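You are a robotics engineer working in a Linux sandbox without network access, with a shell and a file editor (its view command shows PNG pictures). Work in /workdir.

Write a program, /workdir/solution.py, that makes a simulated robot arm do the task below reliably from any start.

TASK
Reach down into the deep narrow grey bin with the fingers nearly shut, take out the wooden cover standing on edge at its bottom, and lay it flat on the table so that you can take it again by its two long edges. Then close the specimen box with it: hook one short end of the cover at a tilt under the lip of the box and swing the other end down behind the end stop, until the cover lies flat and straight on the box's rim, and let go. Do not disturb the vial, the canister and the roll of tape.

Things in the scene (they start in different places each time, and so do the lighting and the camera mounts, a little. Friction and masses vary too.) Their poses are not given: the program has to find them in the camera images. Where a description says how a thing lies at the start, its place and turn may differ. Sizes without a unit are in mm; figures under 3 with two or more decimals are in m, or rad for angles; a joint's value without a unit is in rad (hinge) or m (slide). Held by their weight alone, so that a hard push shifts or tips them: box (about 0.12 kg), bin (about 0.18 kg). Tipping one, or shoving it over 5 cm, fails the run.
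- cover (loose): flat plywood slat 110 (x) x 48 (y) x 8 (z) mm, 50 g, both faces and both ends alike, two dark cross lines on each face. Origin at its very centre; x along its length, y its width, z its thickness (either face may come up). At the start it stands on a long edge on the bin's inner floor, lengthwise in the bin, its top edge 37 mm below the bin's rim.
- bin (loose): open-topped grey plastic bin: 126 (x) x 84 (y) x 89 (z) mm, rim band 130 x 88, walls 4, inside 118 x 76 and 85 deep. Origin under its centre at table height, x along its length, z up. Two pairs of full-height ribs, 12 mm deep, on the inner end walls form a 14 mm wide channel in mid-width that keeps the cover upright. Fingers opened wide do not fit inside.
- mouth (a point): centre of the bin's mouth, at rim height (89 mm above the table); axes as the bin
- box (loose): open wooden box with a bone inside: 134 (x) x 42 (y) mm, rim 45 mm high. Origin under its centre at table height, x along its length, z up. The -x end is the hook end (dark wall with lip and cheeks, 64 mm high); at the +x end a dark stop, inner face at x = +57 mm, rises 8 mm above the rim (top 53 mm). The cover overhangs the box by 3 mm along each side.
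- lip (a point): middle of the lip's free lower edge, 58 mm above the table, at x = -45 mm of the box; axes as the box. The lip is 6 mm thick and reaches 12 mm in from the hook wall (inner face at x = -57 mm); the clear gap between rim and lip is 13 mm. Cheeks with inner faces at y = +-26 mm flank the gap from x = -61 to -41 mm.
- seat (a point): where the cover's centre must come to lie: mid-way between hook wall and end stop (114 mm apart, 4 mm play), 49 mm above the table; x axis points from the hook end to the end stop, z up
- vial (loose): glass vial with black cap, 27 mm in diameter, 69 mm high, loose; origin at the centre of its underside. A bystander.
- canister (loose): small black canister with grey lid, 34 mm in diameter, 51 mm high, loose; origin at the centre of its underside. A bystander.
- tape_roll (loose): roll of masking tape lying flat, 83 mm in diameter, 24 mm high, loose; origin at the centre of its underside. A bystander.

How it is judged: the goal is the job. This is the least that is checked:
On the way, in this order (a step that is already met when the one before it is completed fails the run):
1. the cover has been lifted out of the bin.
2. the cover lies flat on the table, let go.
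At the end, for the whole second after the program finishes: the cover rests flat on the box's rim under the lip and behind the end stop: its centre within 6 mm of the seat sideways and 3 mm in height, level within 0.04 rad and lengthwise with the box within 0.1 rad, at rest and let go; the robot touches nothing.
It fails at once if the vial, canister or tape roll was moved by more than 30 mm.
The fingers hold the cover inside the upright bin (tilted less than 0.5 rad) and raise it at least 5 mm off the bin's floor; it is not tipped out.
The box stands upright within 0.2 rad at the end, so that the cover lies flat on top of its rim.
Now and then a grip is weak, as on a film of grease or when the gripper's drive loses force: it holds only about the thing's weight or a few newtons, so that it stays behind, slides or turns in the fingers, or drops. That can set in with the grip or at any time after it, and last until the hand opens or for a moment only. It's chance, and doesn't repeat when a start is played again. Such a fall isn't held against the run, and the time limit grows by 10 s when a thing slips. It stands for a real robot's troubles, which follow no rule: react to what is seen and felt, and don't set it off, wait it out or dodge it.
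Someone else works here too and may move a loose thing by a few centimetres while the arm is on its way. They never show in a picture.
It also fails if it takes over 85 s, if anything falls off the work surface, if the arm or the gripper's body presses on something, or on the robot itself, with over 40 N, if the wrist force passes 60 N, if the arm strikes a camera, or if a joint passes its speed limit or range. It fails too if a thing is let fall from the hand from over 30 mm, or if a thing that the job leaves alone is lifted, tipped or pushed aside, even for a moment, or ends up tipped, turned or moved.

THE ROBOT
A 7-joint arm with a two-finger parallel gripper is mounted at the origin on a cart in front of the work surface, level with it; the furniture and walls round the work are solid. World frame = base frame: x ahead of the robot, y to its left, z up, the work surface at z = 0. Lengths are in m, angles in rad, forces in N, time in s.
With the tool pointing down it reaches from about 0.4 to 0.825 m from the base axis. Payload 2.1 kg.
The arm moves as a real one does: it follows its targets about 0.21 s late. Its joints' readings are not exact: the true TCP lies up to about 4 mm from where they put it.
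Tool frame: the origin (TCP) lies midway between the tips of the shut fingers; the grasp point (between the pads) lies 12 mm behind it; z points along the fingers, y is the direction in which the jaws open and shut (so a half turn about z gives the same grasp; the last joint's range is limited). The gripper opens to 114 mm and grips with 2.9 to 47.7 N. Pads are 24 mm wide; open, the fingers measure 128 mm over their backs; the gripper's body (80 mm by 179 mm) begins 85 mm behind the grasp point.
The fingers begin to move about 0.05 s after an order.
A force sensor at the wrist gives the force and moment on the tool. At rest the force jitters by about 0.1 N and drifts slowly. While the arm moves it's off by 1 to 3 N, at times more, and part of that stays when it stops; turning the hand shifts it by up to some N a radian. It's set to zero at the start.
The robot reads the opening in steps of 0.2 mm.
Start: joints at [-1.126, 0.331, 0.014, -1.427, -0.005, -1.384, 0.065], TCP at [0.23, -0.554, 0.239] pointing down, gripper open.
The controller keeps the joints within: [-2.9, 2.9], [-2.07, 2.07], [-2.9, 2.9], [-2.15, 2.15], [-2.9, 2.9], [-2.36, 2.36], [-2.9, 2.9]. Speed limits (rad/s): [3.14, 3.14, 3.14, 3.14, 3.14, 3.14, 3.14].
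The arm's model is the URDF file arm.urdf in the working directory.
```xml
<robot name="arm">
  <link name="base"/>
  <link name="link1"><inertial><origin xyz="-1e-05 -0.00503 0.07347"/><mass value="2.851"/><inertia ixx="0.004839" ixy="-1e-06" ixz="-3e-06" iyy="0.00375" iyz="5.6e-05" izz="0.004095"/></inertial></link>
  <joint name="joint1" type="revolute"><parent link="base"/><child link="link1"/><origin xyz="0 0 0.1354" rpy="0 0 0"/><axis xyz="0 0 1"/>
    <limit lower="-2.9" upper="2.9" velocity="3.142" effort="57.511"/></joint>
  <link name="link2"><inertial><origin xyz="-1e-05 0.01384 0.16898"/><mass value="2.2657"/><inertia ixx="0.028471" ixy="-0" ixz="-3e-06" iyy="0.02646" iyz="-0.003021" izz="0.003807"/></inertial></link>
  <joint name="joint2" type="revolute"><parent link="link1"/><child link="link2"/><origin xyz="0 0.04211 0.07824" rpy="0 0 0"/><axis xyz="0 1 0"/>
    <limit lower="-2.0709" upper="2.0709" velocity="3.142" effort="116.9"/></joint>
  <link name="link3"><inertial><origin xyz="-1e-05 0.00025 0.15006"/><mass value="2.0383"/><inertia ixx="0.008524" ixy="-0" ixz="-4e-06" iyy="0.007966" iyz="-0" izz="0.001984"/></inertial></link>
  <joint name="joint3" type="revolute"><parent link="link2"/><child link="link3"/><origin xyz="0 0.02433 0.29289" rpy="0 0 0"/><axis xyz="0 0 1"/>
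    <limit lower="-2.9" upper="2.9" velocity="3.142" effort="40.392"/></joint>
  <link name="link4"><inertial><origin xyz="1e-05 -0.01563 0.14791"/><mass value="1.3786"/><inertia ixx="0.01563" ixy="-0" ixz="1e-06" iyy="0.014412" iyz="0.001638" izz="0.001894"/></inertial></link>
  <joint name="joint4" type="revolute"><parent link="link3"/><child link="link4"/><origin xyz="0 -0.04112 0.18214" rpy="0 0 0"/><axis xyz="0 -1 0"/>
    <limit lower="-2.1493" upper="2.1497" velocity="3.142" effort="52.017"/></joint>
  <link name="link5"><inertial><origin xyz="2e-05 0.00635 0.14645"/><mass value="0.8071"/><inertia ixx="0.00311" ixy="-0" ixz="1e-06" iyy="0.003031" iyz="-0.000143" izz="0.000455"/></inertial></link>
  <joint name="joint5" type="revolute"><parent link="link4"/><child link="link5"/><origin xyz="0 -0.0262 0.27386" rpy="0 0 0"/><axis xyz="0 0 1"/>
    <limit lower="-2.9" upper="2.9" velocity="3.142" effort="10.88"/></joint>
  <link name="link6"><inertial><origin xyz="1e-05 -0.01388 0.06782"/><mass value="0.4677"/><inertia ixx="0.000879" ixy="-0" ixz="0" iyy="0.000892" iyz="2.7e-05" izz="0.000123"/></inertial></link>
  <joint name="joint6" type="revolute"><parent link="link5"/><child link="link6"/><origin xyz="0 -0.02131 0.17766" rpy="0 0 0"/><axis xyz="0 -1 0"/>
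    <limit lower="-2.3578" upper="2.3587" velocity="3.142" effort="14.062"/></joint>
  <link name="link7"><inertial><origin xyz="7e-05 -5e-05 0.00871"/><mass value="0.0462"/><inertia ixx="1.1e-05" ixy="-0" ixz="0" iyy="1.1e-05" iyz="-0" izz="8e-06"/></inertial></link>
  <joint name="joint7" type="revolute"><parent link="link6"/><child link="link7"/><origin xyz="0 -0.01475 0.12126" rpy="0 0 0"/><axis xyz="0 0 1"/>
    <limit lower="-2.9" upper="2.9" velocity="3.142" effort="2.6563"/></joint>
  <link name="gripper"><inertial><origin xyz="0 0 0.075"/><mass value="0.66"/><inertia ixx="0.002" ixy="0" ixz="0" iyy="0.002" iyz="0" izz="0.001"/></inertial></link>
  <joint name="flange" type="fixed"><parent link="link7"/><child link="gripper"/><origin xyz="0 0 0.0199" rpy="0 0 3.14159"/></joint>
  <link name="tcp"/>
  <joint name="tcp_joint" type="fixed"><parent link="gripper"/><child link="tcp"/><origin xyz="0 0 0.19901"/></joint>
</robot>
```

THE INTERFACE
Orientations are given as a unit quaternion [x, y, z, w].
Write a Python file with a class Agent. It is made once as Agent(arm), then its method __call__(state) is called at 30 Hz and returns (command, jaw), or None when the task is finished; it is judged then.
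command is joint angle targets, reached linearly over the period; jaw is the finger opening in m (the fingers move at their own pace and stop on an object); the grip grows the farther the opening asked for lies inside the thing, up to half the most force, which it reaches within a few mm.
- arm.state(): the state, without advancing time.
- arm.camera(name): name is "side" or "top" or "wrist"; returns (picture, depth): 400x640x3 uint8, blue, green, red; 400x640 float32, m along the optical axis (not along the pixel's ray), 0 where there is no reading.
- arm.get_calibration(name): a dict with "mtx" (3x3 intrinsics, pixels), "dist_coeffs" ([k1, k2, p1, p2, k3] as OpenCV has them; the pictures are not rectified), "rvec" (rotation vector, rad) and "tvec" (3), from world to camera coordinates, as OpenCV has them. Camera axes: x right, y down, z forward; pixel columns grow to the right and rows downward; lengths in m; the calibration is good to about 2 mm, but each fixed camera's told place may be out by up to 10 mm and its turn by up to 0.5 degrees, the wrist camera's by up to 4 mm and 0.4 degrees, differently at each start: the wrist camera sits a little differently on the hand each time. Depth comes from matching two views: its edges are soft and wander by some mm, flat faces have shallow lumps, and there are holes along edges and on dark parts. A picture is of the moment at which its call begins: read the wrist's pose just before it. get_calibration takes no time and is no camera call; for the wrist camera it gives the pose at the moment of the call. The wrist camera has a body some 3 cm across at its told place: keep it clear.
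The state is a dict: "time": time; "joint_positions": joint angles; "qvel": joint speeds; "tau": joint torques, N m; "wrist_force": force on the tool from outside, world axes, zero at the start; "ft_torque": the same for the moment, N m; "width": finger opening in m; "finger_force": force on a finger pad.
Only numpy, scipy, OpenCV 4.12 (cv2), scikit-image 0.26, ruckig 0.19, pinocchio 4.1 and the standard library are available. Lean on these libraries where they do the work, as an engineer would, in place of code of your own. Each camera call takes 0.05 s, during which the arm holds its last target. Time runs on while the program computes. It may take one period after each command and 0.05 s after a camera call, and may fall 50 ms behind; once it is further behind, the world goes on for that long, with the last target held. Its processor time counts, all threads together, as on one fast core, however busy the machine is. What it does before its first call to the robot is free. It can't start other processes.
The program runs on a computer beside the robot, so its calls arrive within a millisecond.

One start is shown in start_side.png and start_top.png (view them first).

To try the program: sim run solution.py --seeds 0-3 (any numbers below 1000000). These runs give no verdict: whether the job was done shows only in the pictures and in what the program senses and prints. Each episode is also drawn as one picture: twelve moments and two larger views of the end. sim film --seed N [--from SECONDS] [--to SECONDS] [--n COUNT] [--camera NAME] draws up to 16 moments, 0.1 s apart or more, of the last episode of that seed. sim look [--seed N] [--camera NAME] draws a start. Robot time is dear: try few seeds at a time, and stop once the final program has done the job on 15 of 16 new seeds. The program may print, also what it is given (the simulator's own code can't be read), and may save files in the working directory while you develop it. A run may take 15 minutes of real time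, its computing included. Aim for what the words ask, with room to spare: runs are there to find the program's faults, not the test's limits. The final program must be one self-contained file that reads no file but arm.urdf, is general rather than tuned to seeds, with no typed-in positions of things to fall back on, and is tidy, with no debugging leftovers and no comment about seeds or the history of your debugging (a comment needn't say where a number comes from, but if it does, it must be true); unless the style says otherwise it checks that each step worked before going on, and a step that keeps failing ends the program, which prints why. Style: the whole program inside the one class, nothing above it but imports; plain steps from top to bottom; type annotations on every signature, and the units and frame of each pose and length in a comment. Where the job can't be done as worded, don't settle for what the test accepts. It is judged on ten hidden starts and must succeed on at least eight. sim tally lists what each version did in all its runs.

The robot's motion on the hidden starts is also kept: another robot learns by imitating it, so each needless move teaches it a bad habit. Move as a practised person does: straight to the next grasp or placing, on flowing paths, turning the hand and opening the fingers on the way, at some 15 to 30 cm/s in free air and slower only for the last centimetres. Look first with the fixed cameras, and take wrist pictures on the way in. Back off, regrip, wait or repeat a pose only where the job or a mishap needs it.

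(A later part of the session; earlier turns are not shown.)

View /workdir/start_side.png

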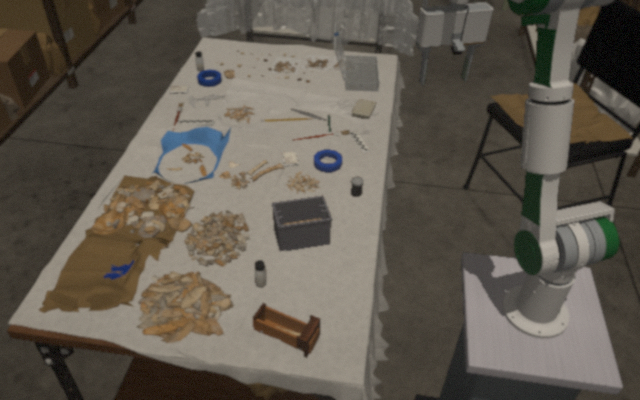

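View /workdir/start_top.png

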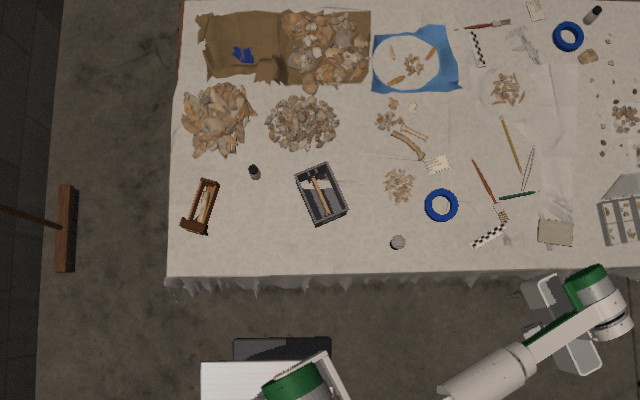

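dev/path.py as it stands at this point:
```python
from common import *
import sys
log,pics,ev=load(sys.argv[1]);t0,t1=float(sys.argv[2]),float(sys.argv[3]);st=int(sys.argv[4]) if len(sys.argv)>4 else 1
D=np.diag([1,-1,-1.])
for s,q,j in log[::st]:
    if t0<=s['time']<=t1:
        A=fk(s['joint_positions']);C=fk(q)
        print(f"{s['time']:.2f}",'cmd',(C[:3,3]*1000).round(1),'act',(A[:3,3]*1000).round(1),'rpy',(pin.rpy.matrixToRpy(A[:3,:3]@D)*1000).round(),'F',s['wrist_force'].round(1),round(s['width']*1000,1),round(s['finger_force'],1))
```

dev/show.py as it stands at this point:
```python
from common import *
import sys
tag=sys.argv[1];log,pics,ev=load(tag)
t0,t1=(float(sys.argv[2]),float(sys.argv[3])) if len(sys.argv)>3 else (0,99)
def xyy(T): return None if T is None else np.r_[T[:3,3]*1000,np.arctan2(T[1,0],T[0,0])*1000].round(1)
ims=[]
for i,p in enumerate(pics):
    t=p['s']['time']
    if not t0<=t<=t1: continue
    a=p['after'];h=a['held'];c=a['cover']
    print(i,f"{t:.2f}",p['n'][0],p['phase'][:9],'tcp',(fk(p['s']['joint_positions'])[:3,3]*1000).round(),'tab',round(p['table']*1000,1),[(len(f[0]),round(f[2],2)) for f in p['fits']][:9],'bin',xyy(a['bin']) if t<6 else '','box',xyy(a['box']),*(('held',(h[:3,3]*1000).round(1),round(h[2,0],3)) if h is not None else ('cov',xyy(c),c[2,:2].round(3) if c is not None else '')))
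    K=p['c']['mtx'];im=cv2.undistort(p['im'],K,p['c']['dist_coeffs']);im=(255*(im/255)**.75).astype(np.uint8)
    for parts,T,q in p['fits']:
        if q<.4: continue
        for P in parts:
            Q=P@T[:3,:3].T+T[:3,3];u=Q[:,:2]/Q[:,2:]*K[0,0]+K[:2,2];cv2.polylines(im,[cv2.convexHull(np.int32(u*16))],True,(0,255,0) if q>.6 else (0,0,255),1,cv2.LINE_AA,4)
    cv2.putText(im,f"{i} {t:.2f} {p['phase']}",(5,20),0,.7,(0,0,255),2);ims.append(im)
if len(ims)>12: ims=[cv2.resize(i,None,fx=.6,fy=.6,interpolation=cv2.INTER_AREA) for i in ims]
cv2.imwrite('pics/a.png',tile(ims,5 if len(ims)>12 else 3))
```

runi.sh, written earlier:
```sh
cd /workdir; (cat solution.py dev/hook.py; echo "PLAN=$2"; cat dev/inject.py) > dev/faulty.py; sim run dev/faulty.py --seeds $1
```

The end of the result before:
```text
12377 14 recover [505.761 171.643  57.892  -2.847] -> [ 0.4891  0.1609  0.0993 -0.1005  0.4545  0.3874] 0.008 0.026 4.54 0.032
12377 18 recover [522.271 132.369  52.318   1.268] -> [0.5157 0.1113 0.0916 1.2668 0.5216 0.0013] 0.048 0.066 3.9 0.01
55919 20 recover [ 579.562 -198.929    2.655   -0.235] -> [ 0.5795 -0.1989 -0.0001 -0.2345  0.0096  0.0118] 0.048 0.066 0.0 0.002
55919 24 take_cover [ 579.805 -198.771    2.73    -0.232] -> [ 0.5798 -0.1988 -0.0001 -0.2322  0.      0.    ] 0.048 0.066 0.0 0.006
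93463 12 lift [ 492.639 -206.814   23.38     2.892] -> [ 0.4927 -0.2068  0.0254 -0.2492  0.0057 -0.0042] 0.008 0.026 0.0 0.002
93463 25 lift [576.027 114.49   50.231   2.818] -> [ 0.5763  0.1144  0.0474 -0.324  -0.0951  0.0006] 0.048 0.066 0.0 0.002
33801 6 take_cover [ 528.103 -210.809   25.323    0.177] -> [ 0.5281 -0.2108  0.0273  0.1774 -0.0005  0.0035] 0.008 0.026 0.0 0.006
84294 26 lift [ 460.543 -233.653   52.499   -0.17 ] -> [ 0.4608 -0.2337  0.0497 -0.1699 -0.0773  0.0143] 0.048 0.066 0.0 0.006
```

```bash
cd /workdir; bash dev/runi.sh 0-6 "{'33801':('lay_down',1.05,.2),'12377':('lay_down',1.2,.2),'85368':('lay_down',1.3,.2),'55919':('lay_down',1.45,.2),'93463':('carry_to_box',1.35,.2),'84294':('carry_to_box',1.7,.2),'88082':('hook_and_swing',.9,.2)}"; sim tally | tail -2
```

```text
seed 0: ran (10.35 s, 0.52 s of it while the program computed)
  peaks (forces smoothed over 0.04 s; joint_speed as a share of its limit): {'wrist_N': 2.82, 'joint_speed': 0.63}
  printed:
    forced drop at 5.16 [ 525. -208.  134.]
    5.5 s, lay_out: the cover slipped out of the fingers
    6.7 s, lay_out: the fingers have no room round the cover
    7.7 s, lay_out: the fingers have no room round the cover
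    8.3 s, lay_out: the fingers have no room round the cover
    9.0 s, lay_out: the fingers have no room round the cover
    Giving up: lay_out failed 5 times, last because the fingers have no room round the cover.
    33801 0.0:take_cover 4.1:lay_down 4.1:lift 5.5:recover 6.7:take_cover 6.7:recover 7.7:take_cover 7.7:recover 8.3:take_cover 8.3:recover 9.0:take_cover
    seat mm [  94.7 -289.     9.1] tilt [ 0.51  -0.848] yaw -0.132 mount [-0.9 -2.3 -0.8  0.6  0.7  0.6]
seed 1: ran (18.23 s, 0.98 s of it while the program computed)
  peaks (forces smoothed over 0.04 s; joint_speed as a share of its limit): {'wrist_N': 4.23, 'joint_speed': 0.61}
  printed:
    forced drop at 7.13 [519. 164. 139.]
    7.5 s, lay_out: the cover slipped out of the fingers
    The box is closed.
    12377 0.0:take_cover 5.9:lay_down 5.9:lift 7.5:recover 8.8:take_cover 11.0:carry_to_box 11.0:lift 13.9:hook_and_swing 15.9:let_go
    seat mm [-0.6  0.3 -0.5] tilt [ 0.005 -0.006] yaw 0.005 mount [ 3.  -1.7 -0.9  0.9  0.7 -0. ]
seed 2: ran (16.3 s, 0.7 s of it while the program computed)
  peaks (forces smoothed over 0.04 s; joint_speed as a share of its limit): {'wrist_N': 2.89, 'joint_speed': 0.28}; upsets: ['box was moved 19 mm at 10.6 s']
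  printed:
    forced drop at 5.32 [ 481. -183.  139.]
    5.7 s, lay_out: the cover slipped out of the fingers
    The box is closed.
    85368 0.0:take_cover 4.0:lay_down 4.0:lift 5.7:recover 7.0:take_cover 9.1:carry_to_box 9.1:lift 12.1:hook_and_swing 13.9:let_go
    seat mm [-0.3  0.5  0.2] tilt [0.004 0.001] yaw 0.005 mount [ 0.1 -2.9 -2.   0.6 -0.9 -0.7]
seed 3: ran (16.8 s, 0.8 s of it while the program computed)
  peaks (forces smoothed over 0.04 s; joint_speed as a share of its limit): {'wrist_N': 4.95, 'joint_speed': 0.4}; upsets: ['box was moved 25 mm at 1.7 s']
  printed:
    forced drop at 6.78 [515.  45. 140.]
    7.1 s, lay_out: the cover slipped out of the fingers
    The box is closed.
    55919 0.0:take_cover 5.3:lay_down 5.3:lift 7.1:recover 8.4:take_cover 10.6:carry_to_box 10.6:lift 12.5:hook_and_swing 14.4:let_go
    seat mm [-0.  -0.  -0.1] tilt [ 0.006 -0.008] yaw 0.003 mount [ 0.2 -0.3  0.1  0.5  0.6  0.5]
seed 4: ran (27.59 s, 0.54 s of it while the program computed)
  peaks (forces smoothed over 0.04 s; joint_speed as a share of its limit): {'wrist_N': 7.37, 'joint_speed': 0.58}
  printed:
    forced drop at 11.56 [494.  28. 114.]
    12.0 s, close_box: the cover slipped out of the fingers
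    15.9 s, close_box: the cover slipped out of the fingers
    18.7 s, close_box: the cover slipped out of the fingers
    The box is closed.
    93463 0.0:take_cover 4.2:lay_down 4.2:lift 8.9:take_cover 10.2:carry_to_box 10.2:lift 12.0:recover 13.2:take_cover 15.5:carry_to_box 15.5:lift 15.9:recover 16.9:take_cover 18.3:carry_to_box 18.3:lift 18.7:recover 19.7:take_cover 21.1:carry_to_box 21.1:lift 23.3:hook_and_swing 25.2:let_go
    seat mm [-1.6  1.2 -0.2] tilt [ 0.003 -0.003] yaw 0.009 mount [ 0.3  1.2 -2.4 -0.1  0.2  0.1]
seed 5: ran (23.44 s, 0.56 s of it while the program computed)
  peaks (forces smoothed over 0.04 s; joint_speed as a share of its limit): {'wrist_N': 2.01, 'joint_speed': 0.62}
  printed:
    forced drop at 12.92 [ 486. -157.  118.]
    13.3 s, close_box: the cover slipped out of the fingers
    The box is closed.
    84294 0.0:take_cover 5.4:lay_down 5.4:lift 10.0:take_cover 11.2:carry_to_box 11.2:lift 13.3:recover 14.5:take_cover 17.0:carry_to_box 17.0:lift 19.3:hook_and_swing 21.2:let_go
    seat mm [ 0.2 -0.1 -0.3] tilt [ 0.004 -0.002] yaw 0.004 mount [-0.3  2.6 -1.2 -0.3 -0.6 -0.1]
seed 6: ran (16.4 s, 0.42 s of it while the program computed)
  peaks (forces smoothed over 0.04 s; joint_speed as a share of its limit): {'wrist_N': 2.64, 'joint_speed': 0.64}
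  printed:
    forced drop at 13.43 [516. 150.  56.]
    13.8 s, close_box: the cover slipped out of the fingers
    The box is closed.
    88082 0.0:take_cover 4.0:lay_down 4.0:lift 9.2:take_cover 10.4:carry_to_box 10.4:lift 12.5:hook_and_swing 13.8:recover
    seat mm [-1.2  0.2  0. ] tilt [ 0.005 -0.002] yaw 0.0 mount [-0.8 -0.7  0.8  1.   0.4  0.5]
seed 0 drawn, picture: /workdir/pics/film_33_0.png
seed 1 drawn, picture: /workdir/pics/film_33_1.png
seed 2 drawn, picture: /workdir/pics/film_33_2.png
seed 3 drawn, picture: /workdir/pics/film_33_3.png
seed 4 drawn, picture: /workdir/pics/film_33_4.png
seed 5 drawn, picture: /workdir/pics/film_33_5.png
seed 6 drawn, picture: /workdir/pics/film_33_6.png
7 run
version 7, dev/faulty.py: 7 runs, on seeds 0-6; peak wrist force 7 N, highest fall 83 mm, largest shift of a thing to be left alone 1 mm
The program as it stands hasn't run.
```

```bash
cd /workdir; python3 dev/path.py 93463 15.3 16.0;python3 dev/path.py 93463 18.1 18.8; python3 dev/show.py 93463 13 21; cp pics/a.png pics/b.png;  python3 dev/show.py 33801 5 7.8
```

View /workdir/pics/a.png

View /workdir/pics/b.png

```text
15.32 cmd [521.5  56.8  -2.6] act [521.4  56.5  -1.8] rpy [  -1.    0. -554.] F [ 0.8 -1.   0.7] 59.6 0.5
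15.36 cmd [521.5  56.8  -2.6] act [521.1  55.9  -1.9] rpy [  -2.    0. -555.] F [ 0.1 -1.9  1.8] 55.7 0.9
15.39 cmd [521.5  56.8  -2.6] act [521.   54.8  -1.9] rpy [  -3.    0. -562.] F [-0.2 -2.5  3.4] 51.5 2.1
15.43 cmd [521.5  56.8  -2.6] act [520.7  53.7  -2. ] rpy [  -3.    1. -564.] F [-1.3 -1.5  6.7] 47.8 25.7
15.46 cmd [521.5  56.8  -2.5] act [520.8  53.7  -2. ] rpy [  -2.    1. -566.] F [-1.4  0.2  4.2] 47.8 25.7
15.49 cmd [521.5  56.8  -2.3] act [520.7  53.8  -2. ] rpy [  -4.    0. -562.] F [-1.6 -1.7  4.3] 47.8 24.1
15.53 cmd [521.5  56.8  -1.6] act [521.1  54.1  -2. ] rpy [  -4.   -1. -558.] F [-1.  -1.9  4.1] 47.8 24.0
15.56 cmd [521.5  56.8  -0.2] act [521.1  54.2  -2. ] rpy [  -4.   -1. -558.] F [-1.  -1.8  3.8] 47.8 24.4
15.59 cmd [521.5  56.8   2.1] act [521.2  54.2  -2. ] rpy [  -3.   -1. -559.] F [-1.1 -1.5  4.5] 47.8 24.7
15.62 cmd [521.5  56.8   5.3] act [522.2  54.8  -1.9] rpy [  -0.   -2. -556.] F [ 0.2 -1.2  3.7] 47.8 15.3
15.66 cmd [521.5  56.8   9.6] act [523.5  56.1  -1.8] rpy [   4.   -4. -554.] F [ 1.3 -1.1  3.2] 48.0 6.2
15.69 cmd [521.5  56.8  14.7] act [523.9  56.9  -1.6] rpy [   5.   -5. -553.] F [ 0.5 -0.7  0.2] 48.0 1.6
15.72 cmd [521.5  56.8  20.6] act [523.7  57.4  -1.1] rpy [   6.   -4. -553.] F [ 1.1 -0.8 -0.6] 48.0 1.3
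15.76 cmd [521.5  56.8  26.9] act [523.3  57.6   0.4] rpy [   5.   -3. -553.] F [ 1.1 -0.3 -0.8] 48.0 1.3
15.79 cmd [521.5  56.8  33.6] act [523.1  57.7   2.8] rpy [   4.   -3. -553.] F [ 0.5 -0.7 -0.5] 48.0 1.2
15.82 cmd [521.5  56.8  40.2] act [522.9  57.7   5.9] rpy [   3.   -2. -553.] F [ 0.5 -0.8 -1.3] 45.9 0.0
15.86 cmd [522.6  57.6  40.2] act [522.6  57.6   9.7] rpy [   2.   -1. -553.] F [ 1.4 -1.3 -0.7] 41.9 0.0
15.89 cmd [522.6  57.6  40.2] act [522.3  57.6  14.2] rpy [   2.    0. -553.] F [ 1.  -1.2 -0.4] 40.1 0.0
15.93 cmd [522.6  57.6  40.2] act [522.3  57.5  19.1] rpy [   1.    0. -553.] F [ 1.4 -1.4 -0.1] 38.9 0.0
15.96 cmd [522.6  57.6  40.2] act [522.2  57.5  23.8] rpy [   1.    1. -553.] F [ 1.2 -0.6 -0.6] 38.4 0.0
15.99 cmd [522.6  57.6  40.2] act [522.6  57.7  27.7] rpy [   2.    0. -553.] F [ 0.7 -1.1 -0. ] 38.2 0.0
18.11 cmd [523.6  58.   -2.3] act [523.5  56.9  -1.8] rpy [  -1.    0. -549.] F [ 1.8 -0.9  0.7] 63.1 0.3
18.14 cmd [523.6  58.   -2.3] act [522.8  56.7  -1.9] rpy [  -3.    2. -547.] F [ 1.2 -0.8  0.8] 59.6 0.2
18.18 cmd [523.6  58.   -2.3] act [522.1  56.2  -1.9] rpy [  -4.    3. -547.] F [ 0.3 -2.1  1.6] 55.7 0.7
18.21 cmd [523.6  58.   -2.3] act [522.   55.4  -2. ] rpy [  -5.    3. -555.] F [-0.7 -2.3  1.6] 51.5 1.0
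18.24 cmd [523.6  58.   -2.3] act [522.   54.6  -2. ] rpy [  -5.    3. -558.] F [-0.1 -2.2  4.7] 47.8 25.4
18.27 cmd [523.6  58.   -2.3] act [522.   54.5  -2. ] rpy [  -4.    3. -559.] F [-1.  -0.8  3.3] 47.8 25.0
18.31 cmd [523.6  58.   -2. ] act [522.   54.7  -2. ] rpy [  -5.    2. -556.] F [-1.6 -2.4  2.9] 47.8 24.1
18.34 cmd [523.6  58.   -1.3] act [522.2  54.9  -2. ] rpy [  -5.    2. -553.] F [-0.8 -2.2  3.4] 47.8 24.1
18.38 cmd [523.6  58.    0. ] act [522.3  54.9  -2. ] rpy [  -5.    1. -553.] F [-1.1 -2.2  3.6] 47.8 24.1
18.41 cmd [523.6  58.    2.3] act [522.3  54.9  -2. ] rpy [  -5.    1. -553.] F [-1.4 -2.2  4. ] 47.8 24.1
18.44 cmd [523.6  58.    5.5] act [523.1  55.3  -2. ] rpy [  -3.    0. -551.] F [-0.2 -1.6  4.5] 47.8 20.3
18.48 cmd [523.6  58.    9.8] act [525.2  56.8  -1.8] rpy [   3.   -4. -547.] F [ 0.9 -0.6  2.9] 48.0 7.0
18.51 cmd [523.6  58.   15. ] act [526.5  58.3  -1.5] rpy [   7.   -6. -545.] F [ 2.5 -0.3 -0.7] 48.0 2.2
18.54 cmd [523.6  58.   20.8] act [525.7  59.1  -0.7] rpy [   5.   -4. -544.] F [ 0.8 -0.4 -0.4] 48.0 2.0
18.57 cmd [523.6  58.   27.2] act [524.7  59.7   0.8] rpy [   3.   -2. -543.] F [ 0.1 -0.8 -1.2] 48.0 1.9
18.61 cmd [523.6  58.   33.8] act [524.   59.9   3.1] rpy [   2.   -0. -543.] F [ 0.7 -0.1 -0.7] 48.0 1.9
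18.64 cmd [523.6  58.   40.4] act [523.7  59.5   6.2] rpy [   1.    0. -543.] F [ 1.  -0.4 -0.6] 45.2 0.0
18.68 cmd [523.4  59.2  40.4] act [523.4  59.2  10.1] rpy [   0.    1. -544.] F [ 0.2  0.1 -0.7] 41.5 0.0
18.71 cmd [523.4  59.2  40.4] act [523.3  59.   14.5] rpy [  -0.    2. -545.] F [ 1.2 -0.3 -0.6] 39.8 0.0
18.74 cmd [523.4  59.2  40.4] act [523.7  58.7  19.4] rpy [   0.    1. -546.] F [ 0.9 -0.5 -0.2] 38.9 0.0
18.77 cmd [523.4  59.2  40.4] act [524.5  58.6  24.2] rpy [   1.   -0. -546.] F [ 1.2 -0.8 -0.3] 38.4 0.0
18 13.21 w recover tcp [554.  97. 149.] tab -4.4 [(1, 0.0), (1, 1.0), (1, 0.06), (1, 0.41), (1, 0.1), (1, 0.71), (6, 1.0)] bin  box [ 550.3  124.7   -3.9 -331.7] cov [ 521.9   56.2    0.  2586.7] [ 0.001 -0.003]
19 13.53 w take_cove tcp [554.  96. 155.] tab -4.3 [(4, 0.82), (1, 1.0), (6, 1.0)] bin  box [ 550.2  124.7   -4.1 -331. ] cov [ 521.9   56.2    0.  2586.2] [0. 0.]
20 13.88 w take_cove tcp [534.  71. 146.] tab -4.2 [(4, 0.67), (1, 1.0), (6, 1.0)] bin  box [ 550.2  124.9   -4.2 -332.9] cov [ 521.7   56.4    0.1 2585. ] [0. 0.]
21 14.22 w take_cove tcp [522.  57. 106.] tab -4.2 [(4, 0.64), (1, 1.0), (6, 1.0)] bin  box [ 550.1  125.    -3.9 -333.7] cov [ 521.5   56.6    0.2 2587.9] [0. 0.]
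22 14.57 w take_cove tcp [522.  57.  58.] tab -3.8 [(4, 0.66), (1, 1.0), (6, 1.0)] bin  box [ 550.1  125.1   -3.8 -333.2] cov [ 521.5   56.8    0.2 2587.1] [0. 0.]
23 16.86 w recover tcp [523.  59.  48.] tab -3.7 [(1, 0.0), (1, 0.19), (1, 1.0), (1, 0.08), (1, 0.07), (1, 0.05), (1, 0.03), (6, 1.0)] bin  box [ 550.1  125.1   -3.7 -332.8] cov [ 523.6   57.9    0.3 -550. ] [-0.005  0.001]
24 17.21 w take_cove tcp [522.  58.  49.] tab -3.8 [(4, 0.66), (1, 1.0), (6, 1.0)] bin  box [ 550.1  125.2   -3.9 -332.5] cov [ 523.7   57.9    0.2 -548. ] [-0.  0.]
25 17.46 w take_cove tcp [522.  57.  32.] tab -3.7 [(4, 0.69), (1, 1.0), (6, 1.0)] bin  box [ 550.1  125.3   -4.  -331.5] cov [ 523.6   58.     0.5 -547.9] [-0.  0.]
26 19.71 w recover tcp [524.  60.  49.] tab -3.7 [(1, 0.0), (1, 0.16), (1, 1.0), (1, 0.06), (1, 0.71), (1, 0.1), (1, 0.65), (1, 0.06), (1, 0.08)] bin  box [ 550.1  125.2   -3.8 -332.5] cov [ 526.5   58.7    0.3 -539.5] [ 0.003 -0.006]
27 20.12 w take_cove tcp [524.  59.  50.] tab -3.7 [(4, 0.64), (1, 1.0), (6, 1.0)] bin  box [ 550.1  125.1   -3.6 -332.8] cov [ 526.5   58.7    0.3 -539.6] [-0.  0.]
28 20.37 w take_cove tcp [524.  58.  32.] tab -3.6 [(4, 0.68), (1, 1.0), (6, 1.0)] bin  box [ 550.1  125.2   -3.8 -331.7] cov [ 526.4   58.9    0.5 -540.9] [-0.  0.]
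9 5.19 w lift tcp [ 524. -206.  136.] tab -2.3 [(1, 0.92)] bin [ 528.5 -211.5   -2.6  149.1] box [ 548.   124.     0.  -441.6] held [-0.6 -0.3  2.5] -0.007
10 6.74 w recover tcp [ 496. -170.  170.] tab -2.4 [(2, 1.0), (1, 0.0), (1, 0.9), (6, 0.05), (6, 0.2), (6, 1.0)] bin  box [ 531.1  118.4   -1.6 -382.5] cov [  509.2  -184.9    57.9 -1449.5] [-0.989 -0.005]
11 7.67 w recover tcp [ 496. -170.  178.] tab -2.3 [(2, 1.0), (1, 0.0), (1, 1.0), (6, 1.0)] bin  box [ 531.   118.5   -1.7 -384.5] cov [  509.6  -185.1    57.2 -1500.5] [-0.989 -0.013]
```

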